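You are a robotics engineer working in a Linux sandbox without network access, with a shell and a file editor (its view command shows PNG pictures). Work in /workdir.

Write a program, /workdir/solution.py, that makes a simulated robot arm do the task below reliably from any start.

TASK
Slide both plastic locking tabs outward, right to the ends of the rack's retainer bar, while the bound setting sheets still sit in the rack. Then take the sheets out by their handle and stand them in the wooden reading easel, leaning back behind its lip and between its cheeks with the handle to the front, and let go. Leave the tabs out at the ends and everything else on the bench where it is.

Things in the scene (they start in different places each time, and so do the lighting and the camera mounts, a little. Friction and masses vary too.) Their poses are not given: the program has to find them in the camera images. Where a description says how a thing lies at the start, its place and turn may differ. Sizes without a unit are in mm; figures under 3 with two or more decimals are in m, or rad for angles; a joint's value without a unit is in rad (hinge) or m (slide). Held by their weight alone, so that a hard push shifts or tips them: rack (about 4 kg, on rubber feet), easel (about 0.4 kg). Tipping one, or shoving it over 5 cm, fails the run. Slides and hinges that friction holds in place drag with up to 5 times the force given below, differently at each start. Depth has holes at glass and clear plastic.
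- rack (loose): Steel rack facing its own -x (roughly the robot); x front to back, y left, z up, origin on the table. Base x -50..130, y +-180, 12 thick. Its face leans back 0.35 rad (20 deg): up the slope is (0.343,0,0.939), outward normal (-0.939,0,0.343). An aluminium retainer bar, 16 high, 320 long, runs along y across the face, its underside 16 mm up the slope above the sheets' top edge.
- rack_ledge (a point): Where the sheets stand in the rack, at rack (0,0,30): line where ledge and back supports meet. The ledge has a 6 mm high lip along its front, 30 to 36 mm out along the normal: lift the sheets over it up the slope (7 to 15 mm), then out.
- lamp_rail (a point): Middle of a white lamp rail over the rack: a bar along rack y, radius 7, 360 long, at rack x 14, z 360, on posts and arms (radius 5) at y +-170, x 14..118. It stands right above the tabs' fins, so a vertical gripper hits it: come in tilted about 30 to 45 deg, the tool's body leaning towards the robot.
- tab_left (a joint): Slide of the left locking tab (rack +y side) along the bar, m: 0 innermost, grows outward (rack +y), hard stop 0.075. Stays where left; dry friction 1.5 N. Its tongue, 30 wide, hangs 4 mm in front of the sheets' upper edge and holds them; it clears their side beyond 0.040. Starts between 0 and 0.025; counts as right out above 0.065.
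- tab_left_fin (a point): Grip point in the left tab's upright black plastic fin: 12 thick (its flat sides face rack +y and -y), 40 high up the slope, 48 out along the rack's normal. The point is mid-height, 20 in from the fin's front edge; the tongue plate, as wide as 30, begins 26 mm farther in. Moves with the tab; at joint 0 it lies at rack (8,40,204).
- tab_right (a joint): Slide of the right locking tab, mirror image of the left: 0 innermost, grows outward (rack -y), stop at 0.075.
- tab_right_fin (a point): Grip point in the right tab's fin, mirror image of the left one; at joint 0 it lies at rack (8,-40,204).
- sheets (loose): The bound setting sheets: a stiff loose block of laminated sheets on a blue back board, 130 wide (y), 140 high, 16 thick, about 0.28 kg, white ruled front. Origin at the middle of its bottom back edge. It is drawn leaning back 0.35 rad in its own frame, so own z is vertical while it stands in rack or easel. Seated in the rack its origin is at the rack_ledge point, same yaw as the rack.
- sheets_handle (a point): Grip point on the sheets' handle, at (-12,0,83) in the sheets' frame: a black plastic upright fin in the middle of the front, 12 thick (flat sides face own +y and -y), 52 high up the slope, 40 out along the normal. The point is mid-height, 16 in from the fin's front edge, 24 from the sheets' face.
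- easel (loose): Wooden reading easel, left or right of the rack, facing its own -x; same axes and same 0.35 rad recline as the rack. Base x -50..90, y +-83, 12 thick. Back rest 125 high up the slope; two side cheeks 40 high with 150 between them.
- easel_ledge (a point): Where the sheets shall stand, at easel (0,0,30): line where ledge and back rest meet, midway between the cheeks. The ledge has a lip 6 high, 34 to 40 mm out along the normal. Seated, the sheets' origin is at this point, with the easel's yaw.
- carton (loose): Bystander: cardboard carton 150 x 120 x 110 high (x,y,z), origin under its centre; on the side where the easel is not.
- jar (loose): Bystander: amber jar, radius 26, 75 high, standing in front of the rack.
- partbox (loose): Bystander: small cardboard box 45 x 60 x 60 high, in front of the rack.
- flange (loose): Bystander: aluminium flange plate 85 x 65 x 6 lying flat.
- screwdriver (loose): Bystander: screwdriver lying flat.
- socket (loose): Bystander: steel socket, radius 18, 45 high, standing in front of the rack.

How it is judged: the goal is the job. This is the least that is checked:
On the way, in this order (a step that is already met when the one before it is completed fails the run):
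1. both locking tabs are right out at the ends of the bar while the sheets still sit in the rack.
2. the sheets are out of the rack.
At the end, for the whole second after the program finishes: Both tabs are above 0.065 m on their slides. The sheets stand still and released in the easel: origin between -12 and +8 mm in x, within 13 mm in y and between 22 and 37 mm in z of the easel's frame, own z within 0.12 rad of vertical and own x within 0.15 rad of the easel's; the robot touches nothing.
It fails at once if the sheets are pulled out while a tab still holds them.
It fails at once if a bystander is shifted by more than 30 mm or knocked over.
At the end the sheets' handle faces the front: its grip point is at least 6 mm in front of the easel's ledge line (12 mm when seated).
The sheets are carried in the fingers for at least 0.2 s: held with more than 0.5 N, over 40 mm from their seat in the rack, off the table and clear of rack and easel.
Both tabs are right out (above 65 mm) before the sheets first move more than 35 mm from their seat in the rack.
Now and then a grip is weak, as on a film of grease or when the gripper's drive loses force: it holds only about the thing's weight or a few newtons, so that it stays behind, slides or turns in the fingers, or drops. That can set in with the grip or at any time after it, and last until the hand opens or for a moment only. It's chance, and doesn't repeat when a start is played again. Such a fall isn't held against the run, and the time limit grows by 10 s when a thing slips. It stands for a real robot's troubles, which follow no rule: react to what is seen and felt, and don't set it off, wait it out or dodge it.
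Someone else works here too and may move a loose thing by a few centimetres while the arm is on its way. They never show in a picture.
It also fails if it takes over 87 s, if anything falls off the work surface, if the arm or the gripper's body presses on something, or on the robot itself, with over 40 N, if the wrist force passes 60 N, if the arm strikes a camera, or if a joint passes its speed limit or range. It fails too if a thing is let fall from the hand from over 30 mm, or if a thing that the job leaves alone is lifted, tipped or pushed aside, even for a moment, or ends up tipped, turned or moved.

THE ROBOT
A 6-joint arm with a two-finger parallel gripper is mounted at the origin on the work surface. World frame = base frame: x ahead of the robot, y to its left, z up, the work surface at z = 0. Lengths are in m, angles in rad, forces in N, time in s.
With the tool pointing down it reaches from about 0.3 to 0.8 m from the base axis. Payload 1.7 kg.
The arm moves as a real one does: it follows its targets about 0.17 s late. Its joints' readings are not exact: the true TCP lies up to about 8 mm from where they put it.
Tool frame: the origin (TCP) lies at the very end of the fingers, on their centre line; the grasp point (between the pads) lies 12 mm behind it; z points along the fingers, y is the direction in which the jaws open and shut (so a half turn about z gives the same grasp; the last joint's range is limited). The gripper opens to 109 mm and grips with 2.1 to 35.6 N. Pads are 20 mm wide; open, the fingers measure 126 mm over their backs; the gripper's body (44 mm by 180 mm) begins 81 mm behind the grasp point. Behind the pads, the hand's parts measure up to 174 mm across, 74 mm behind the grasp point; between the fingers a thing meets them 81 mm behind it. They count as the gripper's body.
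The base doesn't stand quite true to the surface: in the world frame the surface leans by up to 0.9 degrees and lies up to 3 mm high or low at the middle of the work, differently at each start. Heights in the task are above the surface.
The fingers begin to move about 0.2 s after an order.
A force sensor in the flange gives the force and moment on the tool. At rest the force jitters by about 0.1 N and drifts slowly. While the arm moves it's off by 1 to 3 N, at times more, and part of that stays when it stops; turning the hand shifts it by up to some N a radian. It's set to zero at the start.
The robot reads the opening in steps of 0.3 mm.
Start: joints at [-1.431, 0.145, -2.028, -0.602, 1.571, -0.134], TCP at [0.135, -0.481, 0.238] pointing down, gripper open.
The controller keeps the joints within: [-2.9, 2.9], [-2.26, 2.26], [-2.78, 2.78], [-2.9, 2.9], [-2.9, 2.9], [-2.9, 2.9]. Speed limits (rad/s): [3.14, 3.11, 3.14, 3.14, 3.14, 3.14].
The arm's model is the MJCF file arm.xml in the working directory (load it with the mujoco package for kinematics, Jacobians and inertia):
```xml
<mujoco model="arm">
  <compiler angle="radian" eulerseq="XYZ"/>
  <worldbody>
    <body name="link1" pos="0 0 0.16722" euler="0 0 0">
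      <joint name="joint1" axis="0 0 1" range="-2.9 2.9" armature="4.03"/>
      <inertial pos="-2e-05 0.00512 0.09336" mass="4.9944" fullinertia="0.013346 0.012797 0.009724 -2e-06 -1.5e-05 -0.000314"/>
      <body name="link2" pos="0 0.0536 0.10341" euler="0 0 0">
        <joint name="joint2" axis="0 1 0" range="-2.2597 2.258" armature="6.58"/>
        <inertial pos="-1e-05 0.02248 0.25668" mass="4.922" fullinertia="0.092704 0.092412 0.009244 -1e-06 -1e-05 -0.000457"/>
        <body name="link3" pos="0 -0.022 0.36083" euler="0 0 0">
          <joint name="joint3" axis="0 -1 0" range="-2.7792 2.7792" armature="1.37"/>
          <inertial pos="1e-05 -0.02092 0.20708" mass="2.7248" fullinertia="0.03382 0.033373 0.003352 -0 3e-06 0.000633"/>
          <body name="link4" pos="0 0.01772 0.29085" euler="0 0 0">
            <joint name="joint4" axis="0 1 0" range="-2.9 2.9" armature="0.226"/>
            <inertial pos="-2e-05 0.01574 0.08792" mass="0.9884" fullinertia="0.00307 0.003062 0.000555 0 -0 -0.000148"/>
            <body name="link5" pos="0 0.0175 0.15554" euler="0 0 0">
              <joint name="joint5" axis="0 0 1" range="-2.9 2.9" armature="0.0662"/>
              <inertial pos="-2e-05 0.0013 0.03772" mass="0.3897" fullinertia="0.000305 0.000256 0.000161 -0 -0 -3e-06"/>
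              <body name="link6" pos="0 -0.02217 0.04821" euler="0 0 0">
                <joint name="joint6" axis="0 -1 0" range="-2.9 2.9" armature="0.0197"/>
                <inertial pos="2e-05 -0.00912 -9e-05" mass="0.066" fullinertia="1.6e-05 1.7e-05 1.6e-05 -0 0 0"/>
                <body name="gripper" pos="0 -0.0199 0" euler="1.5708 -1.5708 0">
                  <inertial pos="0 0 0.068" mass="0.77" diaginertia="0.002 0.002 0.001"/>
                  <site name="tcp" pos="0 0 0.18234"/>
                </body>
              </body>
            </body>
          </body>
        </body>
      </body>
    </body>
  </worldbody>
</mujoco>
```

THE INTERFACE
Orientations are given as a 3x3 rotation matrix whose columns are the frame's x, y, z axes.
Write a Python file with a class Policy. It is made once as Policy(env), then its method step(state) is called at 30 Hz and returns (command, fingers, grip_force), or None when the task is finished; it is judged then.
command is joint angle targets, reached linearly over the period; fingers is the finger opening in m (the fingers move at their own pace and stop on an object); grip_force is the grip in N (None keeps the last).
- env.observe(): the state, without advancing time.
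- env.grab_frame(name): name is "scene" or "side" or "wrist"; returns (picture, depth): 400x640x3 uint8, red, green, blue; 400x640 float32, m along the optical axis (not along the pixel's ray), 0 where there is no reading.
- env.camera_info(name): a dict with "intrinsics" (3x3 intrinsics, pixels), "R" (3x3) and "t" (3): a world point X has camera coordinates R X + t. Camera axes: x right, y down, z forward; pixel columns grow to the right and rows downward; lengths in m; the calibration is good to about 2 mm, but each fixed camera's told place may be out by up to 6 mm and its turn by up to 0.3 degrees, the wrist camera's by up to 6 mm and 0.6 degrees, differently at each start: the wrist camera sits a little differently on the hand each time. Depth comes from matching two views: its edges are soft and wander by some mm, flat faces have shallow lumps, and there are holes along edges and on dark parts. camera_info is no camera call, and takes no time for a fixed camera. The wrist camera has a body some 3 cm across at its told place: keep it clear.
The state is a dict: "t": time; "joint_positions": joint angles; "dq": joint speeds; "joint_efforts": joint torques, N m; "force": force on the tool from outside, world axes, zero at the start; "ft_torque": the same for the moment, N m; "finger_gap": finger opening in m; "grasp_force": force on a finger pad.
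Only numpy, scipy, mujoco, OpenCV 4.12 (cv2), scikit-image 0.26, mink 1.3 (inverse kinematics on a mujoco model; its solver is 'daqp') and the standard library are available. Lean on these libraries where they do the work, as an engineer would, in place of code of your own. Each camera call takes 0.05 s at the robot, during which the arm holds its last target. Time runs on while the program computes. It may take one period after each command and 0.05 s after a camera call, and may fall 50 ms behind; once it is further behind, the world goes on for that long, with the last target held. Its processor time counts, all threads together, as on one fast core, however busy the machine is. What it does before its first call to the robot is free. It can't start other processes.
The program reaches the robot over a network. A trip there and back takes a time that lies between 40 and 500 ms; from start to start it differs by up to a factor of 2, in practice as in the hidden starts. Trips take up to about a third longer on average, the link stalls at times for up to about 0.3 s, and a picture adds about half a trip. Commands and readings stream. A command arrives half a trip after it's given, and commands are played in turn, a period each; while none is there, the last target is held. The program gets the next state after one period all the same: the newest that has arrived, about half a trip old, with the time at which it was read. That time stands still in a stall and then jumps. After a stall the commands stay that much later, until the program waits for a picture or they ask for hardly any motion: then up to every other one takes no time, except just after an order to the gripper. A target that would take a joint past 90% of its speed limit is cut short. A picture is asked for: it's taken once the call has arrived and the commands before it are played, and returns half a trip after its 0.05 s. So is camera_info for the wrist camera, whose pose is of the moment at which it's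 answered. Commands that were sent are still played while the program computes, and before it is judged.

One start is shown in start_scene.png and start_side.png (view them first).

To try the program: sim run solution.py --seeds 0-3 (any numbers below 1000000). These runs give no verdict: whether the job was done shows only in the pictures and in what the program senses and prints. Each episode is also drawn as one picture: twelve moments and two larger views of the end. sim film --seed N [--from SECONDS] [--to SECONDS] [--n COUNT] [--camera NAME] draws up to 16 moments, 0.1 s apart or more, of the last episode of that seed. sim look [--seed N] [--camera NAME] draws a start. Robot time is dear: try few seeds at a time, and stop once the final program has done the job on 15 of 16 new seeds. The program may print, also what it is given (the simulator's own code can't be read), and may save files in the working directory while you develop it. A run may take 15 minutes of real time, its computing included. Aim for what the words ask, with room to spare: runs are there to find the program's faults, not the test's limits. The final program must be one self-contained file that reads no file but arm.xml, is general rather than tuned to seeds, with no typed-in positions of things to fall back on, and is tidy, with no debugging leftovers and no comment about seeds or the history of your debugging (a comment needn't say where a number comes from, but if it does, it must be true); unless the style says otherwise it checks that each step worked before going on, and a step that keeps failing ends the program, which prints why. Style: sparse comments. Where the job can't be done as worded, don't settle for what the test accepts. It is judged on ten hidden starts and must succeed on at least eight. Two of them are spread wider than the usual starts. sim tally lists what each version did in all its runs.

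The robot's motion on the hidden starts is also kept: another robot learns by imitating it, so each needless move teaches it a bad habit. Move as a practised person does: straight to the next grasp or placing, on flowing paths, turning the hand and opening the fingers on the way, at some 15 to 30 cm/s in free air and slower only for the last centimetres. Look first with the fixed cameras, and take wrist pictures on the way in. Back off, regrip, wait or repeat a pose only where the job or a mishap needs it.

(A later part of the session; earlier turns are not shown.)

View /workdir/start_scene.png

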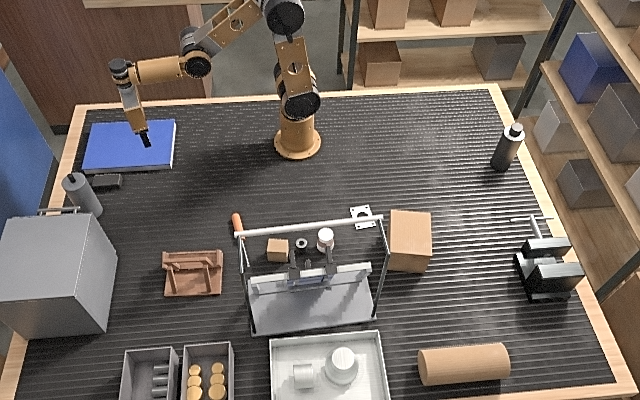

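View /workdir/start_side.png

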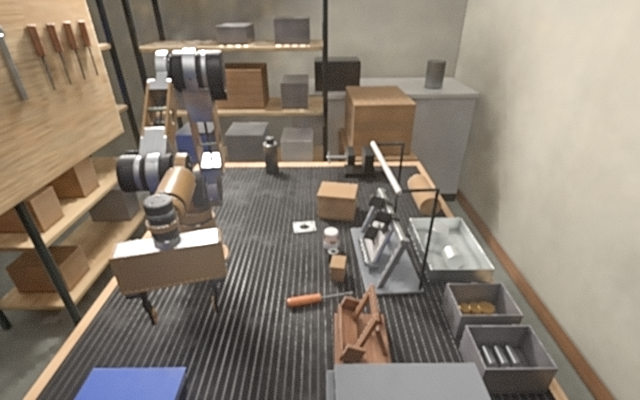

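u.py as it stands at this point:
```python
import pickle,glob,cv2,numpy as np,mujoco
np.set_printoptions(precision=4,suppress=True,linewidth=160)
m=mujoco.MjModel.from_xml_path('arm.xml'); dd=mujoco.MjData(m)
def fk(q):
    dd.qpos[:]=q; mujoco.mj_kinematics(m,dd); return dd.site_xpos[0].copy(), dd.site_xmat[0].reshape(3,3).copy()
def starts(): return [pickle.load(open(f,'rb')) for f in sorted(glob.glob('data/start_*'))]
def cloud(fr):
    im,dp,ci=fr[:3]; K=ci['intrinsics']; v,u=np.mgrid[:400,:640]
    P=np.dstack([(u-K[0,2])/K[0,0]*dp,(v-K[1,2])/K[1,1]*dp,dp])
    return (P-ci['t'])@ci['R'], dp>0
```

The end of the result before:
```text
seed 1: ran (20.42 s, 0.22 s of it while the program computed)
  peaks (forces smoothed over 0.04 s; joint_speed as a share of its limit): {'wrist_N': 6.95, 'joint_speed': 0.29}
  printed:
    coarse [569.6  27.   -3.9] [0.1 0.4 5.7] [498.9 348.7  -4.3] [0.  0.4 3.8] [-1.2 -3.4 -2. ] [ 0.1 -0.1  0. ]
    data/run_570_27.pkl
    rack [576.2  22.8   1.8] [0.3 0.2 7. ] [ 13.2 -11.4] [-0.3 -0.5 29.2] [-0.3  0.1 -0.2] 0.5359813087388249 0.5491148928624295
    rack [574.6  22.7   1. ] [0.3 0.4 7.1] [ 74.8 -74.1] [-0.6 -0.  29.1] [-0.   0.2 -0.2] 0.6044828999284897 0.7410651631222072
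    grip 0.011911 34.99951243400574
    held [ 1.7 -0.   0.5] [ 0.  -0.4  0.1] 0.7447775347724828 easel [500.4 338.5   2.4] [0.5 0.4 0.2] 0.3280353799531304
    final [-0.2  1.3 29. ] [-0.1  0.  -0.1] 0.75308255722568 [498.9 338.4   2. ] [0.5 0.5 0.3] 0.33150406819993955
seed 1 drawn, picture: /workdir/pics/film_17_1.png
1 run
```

View /workdir/pics/film_17_1.png

```bash
cd /workdir; cat > tr.py <<'E'
from u import *
import sys
np.set_printoptions(precision=1)
d=pickle.load(open(sys.argv[1],'rb')); a,b,k=map(float,sys.argv[2:5])
for q,g,st,nv in d['trace'][::int(k)]:
    if a<=st['t']<=b:
        p,R=fk(q); p2,R2=fk(st['joint_positions'])
        print(f"{st['t']:.2f} v{nv} cmd{p*1000} act{p2*1000} tilt{np.degrees(np.arccos(-R2[2,2])):.0f} gap {g*1000:.0f}/{st['finger_gap']*1000:.1f} gf{st['grasp_force']:.1f} F{st['force']} M{st['ft_torque']*100}")
E
cat > vw.py <<'E'
from u import *
import sys
d=pickle.load(open(sys.argv[1],'rb')); ims=[v[0] for v in d['views'][2:]]
while len(ims)%3: ims.append(ims[0]*0)
cv2.imwrite('pics/z.png',np.vstack([np.hstack(ims[i:i+3]) for i in range(0,len(ims),3)])[...,::-1])
E
python tr.py data/run_570_27.pkl 3 21 4; python vw.py data/run_570_27.pkl
```

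View /workdir/pics/z.png

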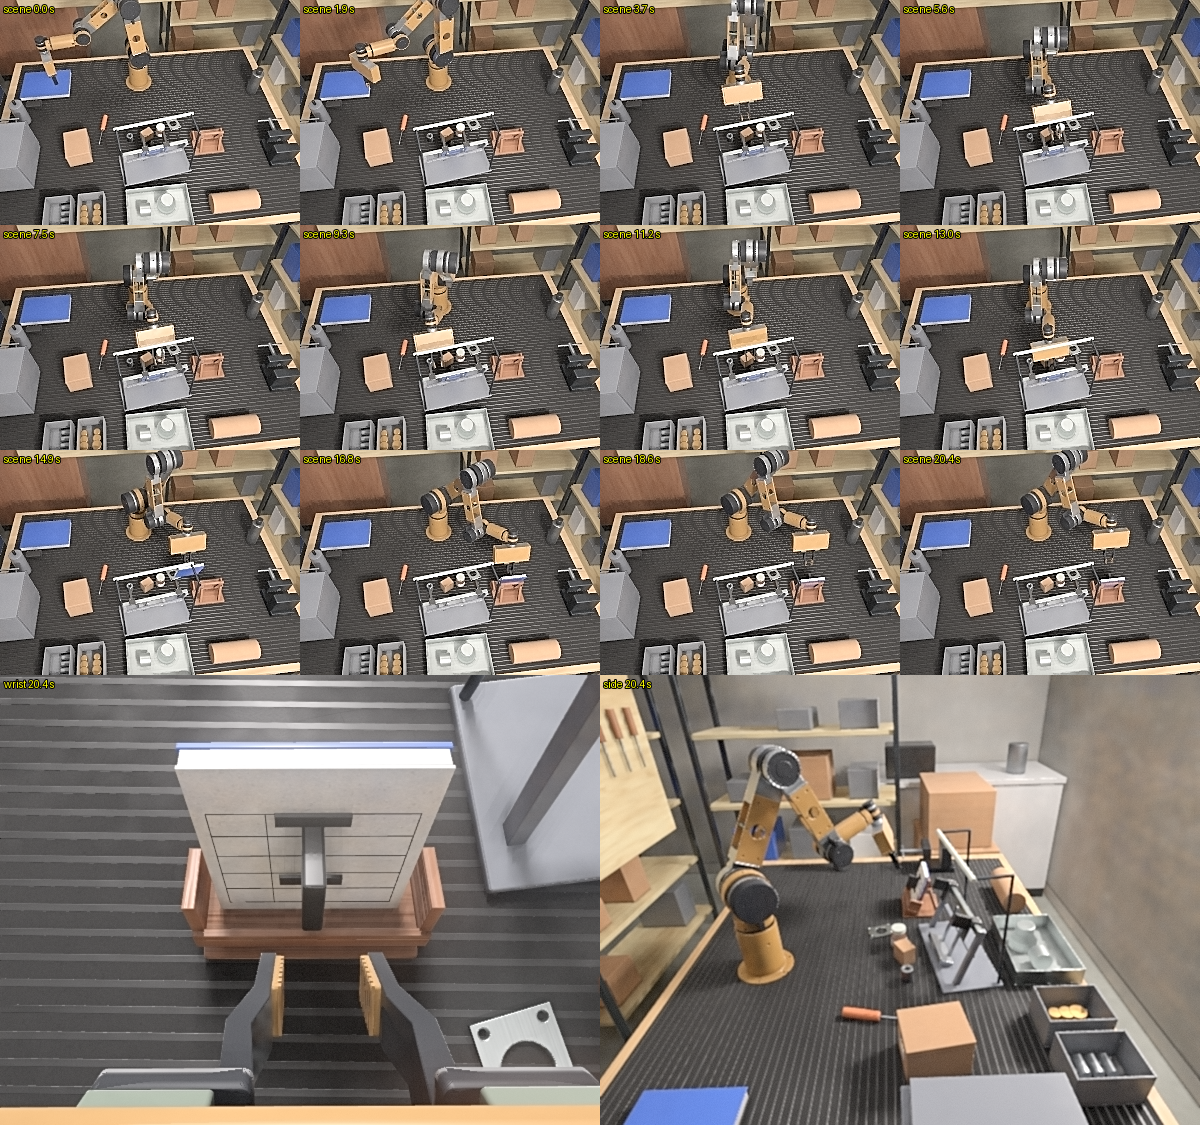

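```text
3.02 v2 cmd[481.7 -77.9 266. ] act[ 429.4 -170.5  271.8] tilt19 gap 30/29.9 gf0.0 F[0.7 7.2 1.7] M[-0.4 16.2 11.2]
3.15 v2 cmd[495.4 -44.3 263.8] act[ 448.6 -140.6  272. ] tilt21 gap 30/29.9 gf0.0 F[0.4 7.7 2.8] M[-3.  18.1 13.6]
3.29 v2 cmd[505.4 -11.8 260.6] act[ 467.5 -107.4  271.6] tilt23 gap 30/29.9 gf0.0 F[0.3 8.8 1.5] M[-3.8 22.  13.5]
3.42 v2 cmd[510.2  10.  258. ] act[482.6 -76.7 270.5] tilt25 gap 30/29.9 gf0.0 F[0.5 8.5 3.2] M[-4.  21.3 14.7]
3.56 v2 cmd[511.7  18.9 256.8] act[496.7 -41.1 268. ] tilt27 gap 30/29.9 gf0.0 F[-1.6  8.3  2.1] M[-3.9 21.8 14.9]
3.68 v2 cmd[511.9  20.7 256.5] act[505.3 -12.  264.4] tilt29 gap 30/29.9 gf0.0 F[-1.5  9.1  1.5] M[-3.4 24.6 15.6]
3.82 v2 cmd[511.9  20.7 256.5] act[509.7   9.3 260.8] tilt30 gap 30/29.9 gf0.0 F[-0.9  9.2  2.2] M[-3.9 25.  16.8]
4.28 v3 cmd[512.4  20.7 256.1] act[512.   20.4 257.7] tilt31 gap 30/29.9 gf0.0 F[-1.7  8.8  2.6] M[-7.9 26.3 16.1]
4.39 v3 cmd[517.8  20.6 251.5] act[512.   20.4 257.2] tilt31 gap 30/29.9 gf0.0 F[-2.   8.8  2.8] M[-6.6 25.7 15.5]
4.54 v3 cmd[530.1  20.4 240.8] act[512.1  20.4 256.8] tilt31 gap 30/29.9 gf0.0 F[-1.9  8.7  2.7] M[-7.3 26.4 15.7]
4.63 v3 cmd[543.6  20.4 229.3] act[512.9  20.5 256.5] tilt31 gap 30/29.9 gf0.0 F[-1.4  8.9  3.1] M[-7.2 25.5 13.6]
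4.81 v3 cmd[556.9  20.7 218.1] act[520.2  21.2 248.2] tilt33 gap 30/29.9 gf0.0 F[-2.3  8.9  3.6] M[-5.3 25.1 13.3]
4.94 v3 cmd[569.8  21.8 207.8] act[531.   21.8 236.1] tilt34 gap 30/29.9 gf0.0 F[-1.9  8.7  3. ] M[-7.9 28.4 13.8]
5.08 v3 cmd[580.4  25.7 199.8] act[543.   22.2 225.9] tilt35 gap 30/29.9 gf0.0 F[-3.   9.   3.1] M[-8.2 27.9 13.8]
5.20 v3 cmd[582.4  35.5 197.4] act[555.1  21.8 214.9] tilt36 gap 30/29.9 gf0.0 F[-2.8  9.   3.2] M[-10.8  29.7  14.3]
5.34 v3 cmd[581.   47.5 197.5] act[568.2  22.3 203.4] tilt37 gap 30/29.9 gf0.0 F[-3.   8.   2.9] M[-10.2  29.7  13.3]
5.47 v3 cmd[579.4  60.6 197.6] act[577.5  27.2 197. ] tilt37 gap 30/29.9 gf0.0 F[-2.5  8.3  2.6] M[-10.8  29.9  11.5]
5.59 v3 cmd[577.5  75.2 197.6] act[580.4  35.7 196.5] tilt37 gap 30/29.9 gf0.0 F[-2.4  8.9  2.7] M[-10.9  30.9  13.4]
5.74 v3 cmd[575.7  90.  197.7] act[580.1  48.9 197.8] tilt38 gap 30/29.9 gf1.0 F[-3.5  6.6  2.2] M[-41.5  49.   -7.4]
5.88 v3 cmd[574.3 101.4 197.8] act[578.7  62.2 197.7] tilt38 gap 30/29.9 gf1.2 F[-5.3  6.2  2.6] M[-42.2  69.6  -3. ]
6.00 v3 cmd[573.6 106.8 197.8] act[577.2  75.9 197.7] tilt38 gap 30/29.9 gf1.3 F[-6.1  5.4  3.3] M[-40.7  69.4  -1.9]
6.14 v3 cmd[573.4 108.5 197.8] act[575.5  91.2 197.8] tilt38 gap 30/29.9 gf1.3 F[-5.4  6.8  3.1] M[-37.7  69.    1. ]
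6.25 v3 cmd[573.4 108.5 197.8] act[574.4 100.2 197.8] tilt38 gap 30/29.9 gf1.1 F[-5.1  7.2  3. ] M[-37.8  67.2   2.3]
6.40 v3 cmd[573.4 108.5 197.8] act[573.7 106.6 198. ] tilt38 gap 30/29.9 gf1.0 F[-4.5  7.1  2.5] M[-35.4  61.8  -0.4]
6.54 v3 cmd[573.4 108.5 197.8] act[573.6 107.4 198. ] tilt38 gap 30/29.9 gf2.6 F[-4.8  3.4  2. ] M[-83.4  70.1 -33.5]
6.67 v3 cmd[573.4 108.5 197.8] act[573.6 107.3 198. ] tilt38 gap 30/29.9 gf2.5 F[-4.8  3.6  2.3] M[-79.3  71.7 -30.5]
6.78 v3 cmd[573.8 105.5 197.8] act[573.5 107.4 198. ] tilt38 gap 30/29.9 gf2.5 F[-4.7  3.6  2.1] M[-78.   74.1 -29.9]
6.92 v3 cmd[575.5  91.8 197.7] act[573.5 107.3 198. ] tilt38 gap 30/29.9 gf2.5 F[-4.9  3.7  1.9] M[-79.2  73.3 -30.6]
7.08 v3 cmd[579.   64.  197.6] act[573.5 107.3 198. ] tilt38 gap 30/29.9 gf2.5 F[-4.9  3.7  2.2] M[-79.8  74.  -30.6]
7.21 v3 cmd[583.2  30.4 197.4] act[574.3 104.7 198.2] tilt38 gap 30/29.9 gf0.0 F[-3.2  9.4  2.8] M[-7.7 31.1 16.8]
7.34 v3 cmd[586.3   4.9 197.2] act[577.7  87.4 198.5] tilt38 gap 30/29.9 gf0.0 F[-3.4  9.3  3.1] M[-7.7 29.6 16.3]
7.47 v3 cmd[588.3 -12.2 197.1] act[581.8  61.3 199.1] tilt38 gap 30/29.9 gf0.0 F[-2.1  8.6  4.1] M[-10.3  30.5  14.4]
7.61 v3 cmd[590.3 -27.9 197. ] act[584.5  27.9 196.6] tilt38 gap 30/29.9 gf0.0 F[-2.9  8.5  2.4] M[-11.8  30.6  12.8]
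7.74 v3 cmd[592.2 -43.5 196.9] act[586.4   3.9 195.7] tilt38 gap 30/29.9 gf0.0 F[-2.9  8.   4.3] M[-12.1  31.1  10.8]
7.88 v3 cmd[593.7 -55.7 196.9] act[588.5 -12.  195.7] tilt38 gap 30/29.9 gf3.2 F[-4.3 15.4  3.3] M[72.2 45.4 82.2]
8.01 v3 cmd[594.4 -61.4 196.8] act[590.5 -27.7 195.7] tilt38 gap 30/29.9 gf3.2 F[-4.8 15.6  4. ] M[68.9 45.3 82.1]
8.12 v3 cmd[594.6 -63.2 196.8] act[592.2 -41.  195.7] tilt38 gap 30/29.9 gf3.1 F[-3.4 15.   3.7] M[69.5 38.7 81.5]
8.26 v3 cmd[594.6 -63.2 196.8] act[593.6 -52.7 195.8] tilt38 gap 30/29.9 gf3.0 F[-3.4 14.5  3.5] M[69.7 28.4 80.4]
8.41 v3 cmd[594.6 -63.2 196.8] act[594.4 -59.2 195.8] tilt38 gap 30/29.9 gf2.8 F[-2.6 14.9  3.7] M[68.1 25.9 80.6]
8.54 v3 cmd[594.6 -63.2 196.8] act[594.6 -60.8 195.8] tilt38 gap 30/29.9 gf2.8 F[-3.1 15.   3.7] M[66.4 25.2 79.4]
8.68 v3 cmd[594.6 -63.2 196.8] act[594.7 -61.  195.8] tilt38 gap 30/29.9 gf2.9 F[-3.3 14.9  3.9] M[65.9 27.8 79.3]
8.78 v3 cmd[593.9 -60.3 196.9] act[594.7 -61.  195.8] tilt38 gap 30/29.9 gf2.9 F[-3.5 14.9  3.9] M[65.8 27.  81.3]
8.93 v3 cmd[588.2 -48.8 197.6] act[594.7 -61.  195.8] tilt38 gap 30/29.9 gf2.9 F[-3.5 14.9  4. ] M[65.1 29.5 80.5]
9.07 v3 cmd[575.6 -33.3 199.2] act[594.7 -61.  195.9] tilt38 gap 30/29.9 gf2.8 F[-3.3 14.7  1.8] M[68.  48.1 80.2]
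9.22 v3 cmd[558.7 -17.5 201.5] act[593.  -58.3 196.8] tilt37 gap 30/29.9 gf0.0 F[-2.2  8.6  3.4] M[-11.7  28.4  13.2]
9.32 v3 cmd[538.5  -1.1 204.2] act[587.6 -49.5 197.2] tilt36 gap 30/29.9 gf0.0 F[-2.4  8.3  3. ] M[-11.2  28.5  12.4]
9.46 v3 cmd[523.2  10.2 206.2] act[575.8 -34.5 198.8] tilt34 gap 30/29.9 gf0.0 F[-2.1  9.2  2.1] M[-7.9 28.1 13.4]
9.61 v3 cmd[517.8  14.  206.9] act[557.4 -16.5 201.8] tilt31 gap 30/29.9 gf0.0 F[-1.9  9.   2.8] M[-9.2 24.8 13.4]
9.74 v3 cmd[517.4  14.4 206.9] act[539.   -0.9 206. ] tilt27 gap 30/29.9 gf0.0 F[-0.6  8.8  3.1] M[-4.3 25.1 14.7]
9.88 v3 cmd[517.4  14.4 206.9] act[526.    9.5 210. ] tilt25 gap 30/29.9 gf0.0 F[-0.8  9.2  3. ] M[-2.8 22.3 16.5]
10.36 v4 cmd[517.6  14.4 205.3] act[517.5  14.1 206.5] tilt23 gap 30/29.9 gf0.0 F[-0.3  8.9  2.4] M[-3.3 17.1 15.8]
10.52 v4 cmd[519.   14.6 195.4] act[517.4  14.2 206.3] tilt23 gap 30/29.9 gf0.0 F[-0.2  8.9  2.5] M[-4.5 18.7 15.5]
10.63 v4 cmd[522.6  15.2 178.2] act[517.3  14.3 206.5] tilt23 gap 30/29.9 gf0.0 F[-0.2  9.   2.2] M[-4.  19.6 16.1]
10.78 v4 cmd[527.9  16.  161.6] act[517.8  14.5 204.9] tilt23 gap 30/29.9 gf0.0 F[-0.4  9.7  2.9] M[-5.2 17.5 14.6]
10.92 v4 cmd[534.3  16.9 146.9] act[520.3  14.8 193.2] tilt23 gap 30/29.9 gf0.0 F[-0.3  9.4  3. ] M[-4.1 16.3 14.1]
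11.05 v4 cmd[541.4  17.9 134.2] act[522.   15.7 173.8] tilt22 gap 30/29.9 gf0.0 F[-1.4  9.   3. ] M[-4.  21.6 16.6]
11.17 v4 cmd[548.5  18.8 123.8] act[525.5  16.5 158.3] tilt22 gap 30/29.9 gf0.0 F[-0.6  8.8  2.4] M[-2.9 19.  15.5]
11.32 v4 cmd[555.2  19.7 115.3] act[532.8  17.5 142.1] tilt22 gap 30/29.9 gf0.0 F[-0.5 10.4  2.7] M[-4.  20.  15.6]
11.43 v4 cmd[561.3  20.5 108.5] act[538.5  18.3 132.1] tilt22 gap 30/29.9 gf0.0 F[-0.4  8.9  1.6] M[-3.7 18.9 14.7]
11.58 v4 cmd[565.7  21.  104.1] act[546.9  19.3 120. ] tilt22 gap 30/29.9 gf0.0 F[-0.8  9.2  2.2] M[-4.9 19.5 15.8]
11.71 v4 cmd[567.5  21.2 102.3] act[554.5  20.  113.4] tilt22 gap 30/29.9 gf0.0 F[-0.6  8.5  2.1] M[-4.4 18.  16.1]
11.84 v4 cmd[567.6  21.3 102.2] act[561.   20.6 107.5] tilt22 gap 0/29.9 gf0.0 F[-0.6  8.5  2.9] M[-4.1 17.1 14. ]
11.97 v4 cmd[567.6  21.3 102.2] act[565.  21. 104.] tilt22 gap 0/29.9 gf0.0 F[-0.5  8.5  2.5] M[-4.7 18.4 15.2]
12.11 v4 cmd[567.6  21.3 102.2] act[566.9  21.2 102.5] tilt22 gap 0/29.9 gf0.0 F[-0.6  8.8  2.1] M[-3.7 19.8 14. ]
12.25 v4 cmd[567.6  21.3 102.2] act[567.5  21.2 102.5] tilt22 gap 0/23.5 gf0.0 F[-0.5  9.1  2.4] M[-4.1 18.6 15.1]
12.38 v4 cmd[567.6  21.3 102.2] act[567.6  21.2 102.5] tilt22 gap 0/11.9 gf35.0 F[-2.1  8.6  3.8] M[-5.3 32.4 21.5]
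12.52 v4 cmd[567.6  21.3 102.2] act[567.6  21.1 102.5] tilt22 gap 0/11.9 gf35.0 F[-3.4  8.5  4.7] M[-8.6 50.1 23.9]
12.64 v4 cmd[567.7  21.3 102.6] act[567.6  21.1 102.5] tilt22 gap 0/11.9 gf35.0 F[-5.7  8.5  6.3] M[-6.1 80.5 25.9]
12.79 v4 cmd[568.3  21.3 105.5] act[567.7  21.1 102.5] tilt22 gap 0/11.9 gf35.0 F[-6.2  8.7  6.8] M[-4.9 89.5 27. ]
12.92 v4 cmd[568.5  21.3 110.4] act[567.6  21.1 102.5] tilt22 gap 0/11.9 gf35.0 F[-6.4  8.6  7. ] M[-5.1 88.3 26.3]
13.05 v4 cmd[565.6  20.8 115.6] act[567.6  21.1 102.5] tilt22 gap 0/11.9 gf35.0 F[-6.1  8.5  6.6] M[-6.4 88.1 27.5]
13.18 v4 cmd[558.8  20.  119. ] act[567.4  21.2 103.4] tilt22 gap 0/11.9 gf35.0 F[-0.8  9.1 -0.1] M[-8.1 40.8 14.3]
13.31 v4 cmd[550.1  18.8 125.8] act[568.8  21.4 110.4] tilt23 gap 0/11.9 gf35.0 F[-0.1  9.5 -0.3] M[-7.4 42.3 14.5]
13.45 v4 cmd[539.6  17.5 140.5] act[566.1  22.1 117.8] tilt23 gap 0/11.9 gf35.0 F[-0.3  8.7  0.7] M[-7.1 34.9 16.9]
13.58 v4 cmd[524.4  18.4 161.7] act[557.   21.3 119.2] tilt22 gap 0/11.9 gf35.0 F[-1.   8.9 -0.4] M[-6.2 40.2 17.2]
13.72 v4 cmd[506.2  27.5 176.3] act[548.1  19.3 128. ] tilt22 gap 0/11.9 gf35.0 F[-0.9  8.8 -0.9] M[-7.3 41.  15.6]
13.84 v4 cmd[492.8  47.2 182.7] act[538.   18.  143.4] tilt23 gap 0/11.9 gf35.0 F[ 0.1  8.8 -1.3] M[-9.8 40.  15.7]
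13.98 v4 cmd[485.4  80.4 184.1] act[522.2  19.7 165.4] tilt23 gap 0/11.9 gf35.0 F[-0.3  8.6  1. ] M[-14.8  36.8  11.3]
14.11 v4 cmd[478.3 117.  182.8] act[507.1  28.2 179.2] tilt23 gap 0/11.9 gf35.0 F[-0.4  7.8  1. ] M[-13.4  41.9  11.5]
14.21 v4 cmd[470.3 153.4 181. ] act[497.2  43.  184.2] tilt23 gap 0/11.9 gf35.0 F[-0.9  7.7  1.5] M[-14.9  41.   13.1]
14.38 v4 cmd[462.1 189.6 179. ] act[485.2  84.1 183.9] tilt22 gap 0/11.9 gf35.0 F[-0.8  8.4  0.6] M[-6.9 42.5 14.9]
14.51 v4 cmd[454.4 222.2 177.1] act[477.4 117.9 184.1] tilt22 gap 0/11.9 gf35.0 F[-0.4  9.7 -0.3] M[-4.9 34.8 14.1]
14.64 v4 cmd[449.6 242.3 175.9] act[468.7 154.  182.6] tilt23 gap 0/11.9 gf35.0 F[-0.4  9.   0.6] M[-5.9 40.7 13.6]
14.78 v4 cmd[447.9 249.3 175.5] act[460.7 192.  181.5] tilt23 gap 0/11.9 gf35.0 F[0.2 8.4 0. ] M[-3.6 41.5 15.2]
14.91 v4 cmd[447.7 250.  175.4] act[453.9 220.5 179.9] tilt23 gap 0/11.9 gf35.0 F[-0.5  9.2  0.8] M[ 2.3 42.8 17.8]
15.05 v4 cmd[447.7 250.  175.4] act[449.1 239.7 178.8] tilt23 gap 0/11.9 gf35.0 F[-0.8  9.5  0.3] M[ 1.4 42.5 17.4]
15.50 v5 cmd[448.  251.5 175.4] act[447.8 249.2 175.6] tilt22 gap 0/11.9 gf35.0 F[-0.2  8.5  0.1] M[-3.8 41.  13.9]
15.65 v5 cmd[449.8 261.6 175.2] act[447.8 249.6 175.5] tilt22 gap 0/11.9 gf35.0 F[-0.4  8.5 -0. ] M[-4.2 40.5 13.6]
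15.78 v5 cmd[454.8 285.5 174.3] act[447.8 250.  175.5] tilt22 gap 0/11.9 gf35.0 F[-0.6  8.5 -0.2] M[-5.6 40.8 13.9]
15.93 v5 cmd[463.3 314.7 171.6] act[448.4 253.  175.3] tilt22 gap 0/11.9 gf35.0 F[-0.5  8.3  0.2] M[-9.3 41.  12.5]
16.07 v5 cmd[473.9 330.7 165.9] act[451.2 266.5 175. ] tilt22 gap 0/11.9 gf35.0 F[-1.   7.4 -0.7] M[-9.2 43.1 12.3]
16.19 v5 cmd[486.9 336.1 152.8] act[456.6 289.5 174.2] tilt22 gap 0/11.9 gf35.0 F[-0.8  8.2 -0.1] M[-4.  42.4 14.4]
16.31 v5 cmd[492.3 337.3 137.1] act[463.6 312.8 172.1] tilt22 gap 0/11.9 gf35.0 F[-0.1  9.9  0.3] M[ 4.  40.1 17.3]
16.46 v5 cmd[492.9 337.4 124. ] act[475.5 331.  165.3] tilt22 gap 0/11.9 gf35.0 F[-0.5  9.1  0.3] M[ 3.7 38.5 16.2]
16.57 v5 cmd[492.1 337.5 114.5] act[483.9 336.4 151.9] tilt22 gap 0/11.9 gf35.0 F[ 0.2  9.3 -0.4] M[ 1.2 39.7 16.7]
16.69 v5 cmd[491.3 337.6 108.5] act[488.  339.  137.3] tilt22 gap 0/11.9 gf35.0 F[0.7 8.5 0.4] M[ 1.2 38.4 15.5]
16.85 v5 cmd[490.9 337.6 105.6] act[489.6 339.6 121.6] tilt22 gap 0/11.9 gf35.0 F[ 0.2  8.9 -0.3] M[ 1.1 39.2 14.9]
16.99 v5 cmd[490.7 337.6 104.8] act[490.7 338.8 113.3] tilt22 gap 0/11.9 gf35.0 F[-0.4  8.5  0.5] M[-1.5 40.9 14.5]
17.12 v5 cmd[490.7 337.6 104.7] act[491.1 338.3 108.6] tilt22 gap 0/11.9 gf35.0 F[-0.3  8.9  0.3] M[-2.7 39.6 14.4]
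17.26 v5 cmd[490.7 337.6 104.7] act[491.4 338.2 106.5] tilt22 gap 30/11.9 gf35.0 F[-0.4  8.4  0.2] M[-2.3 40.7 15.2]
17.38 v5 cmd[490.7 337.6 104.7] act[491.5 338.2 105.9] tilt22 gap 30/11.9 gf35.0 F[-0.2  8.5  0. ] M[-1.9 40.9 13.8]
17.51 v5 cmd[490.4 337.6 105.3] act[491.6 338.2 105.9] tilt22 gap 30/11.9 gf35.0 F[-0.1  8.6  0.1] M[-1.5 40.8 13.6]
17.65 v5 cmd[486.5 337.5 111.5] act[491.8 338.3 106.3] tilt22 gap 30/19.4 gf0.0 F[-0.2  8.5  2.4] M[-2.1 18.3 15.3]
17.78 v5 cmd[477.4 337.4 126. ] act[491.6 338.2 106.1] tilt22 gap 30/29.4 gf0.0 F[-0.   8.9  2.4] M[-2.7 17.7 13.3]
17.90 v5 cmd[467.5 337.2 141.8] act[490.7 337.6 105.3] tilt22 gap 30/29.9 gf0.0 F[0.2 8.9 2.5] M[-1.8 19.2 17. ]
18.06 v5 cmd[457.6 337.  157.6] act[486.7 335.4 110. ] tilt22 gap 30/29.9 gf0.0 F[0.8 8.9 1.5] M[-2.5 19.1 13.7]
18.18 v5 cmd[448.  336.8 172.9] act[479.9 335.6 123.1] tilt22 gap 30/29.9 gf0.0 F[0.2 8.6 2.2] M[-1.3 20.6 14.3]
18.31 v5 cmd[442.6 336.7 181.5] act[470.7 336.  139.6] tilt22 gap 30/29.9 gf0.0 F[0.1 8.7 1.6] M[-2.7 18.8 14.2]
18.44 v5 cmd[441.7 336.7 182.9] act[460.9 335.9 155.5] tilt23 gap 30/29.9 gf0.0 F[-0.2  8.8  2.7] M[-1.5 20.5 14.4]
18.59 v5 cmd[441.7 336.7 182.9] act[450.7 335.9 172.8] tilt23 gap 30/29.9 gf0.0 F[-0.5  9.   2.1] M[-1.1 19.4 14.1]
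18.72 v6 cmd[441.7 336.7 182.9] act[445.4 336.1 181.6] tilt23 gap 30/29.9 gf0.0 F[-0.2  8.   2.4] M[-1.7 22.7 13.9]
```

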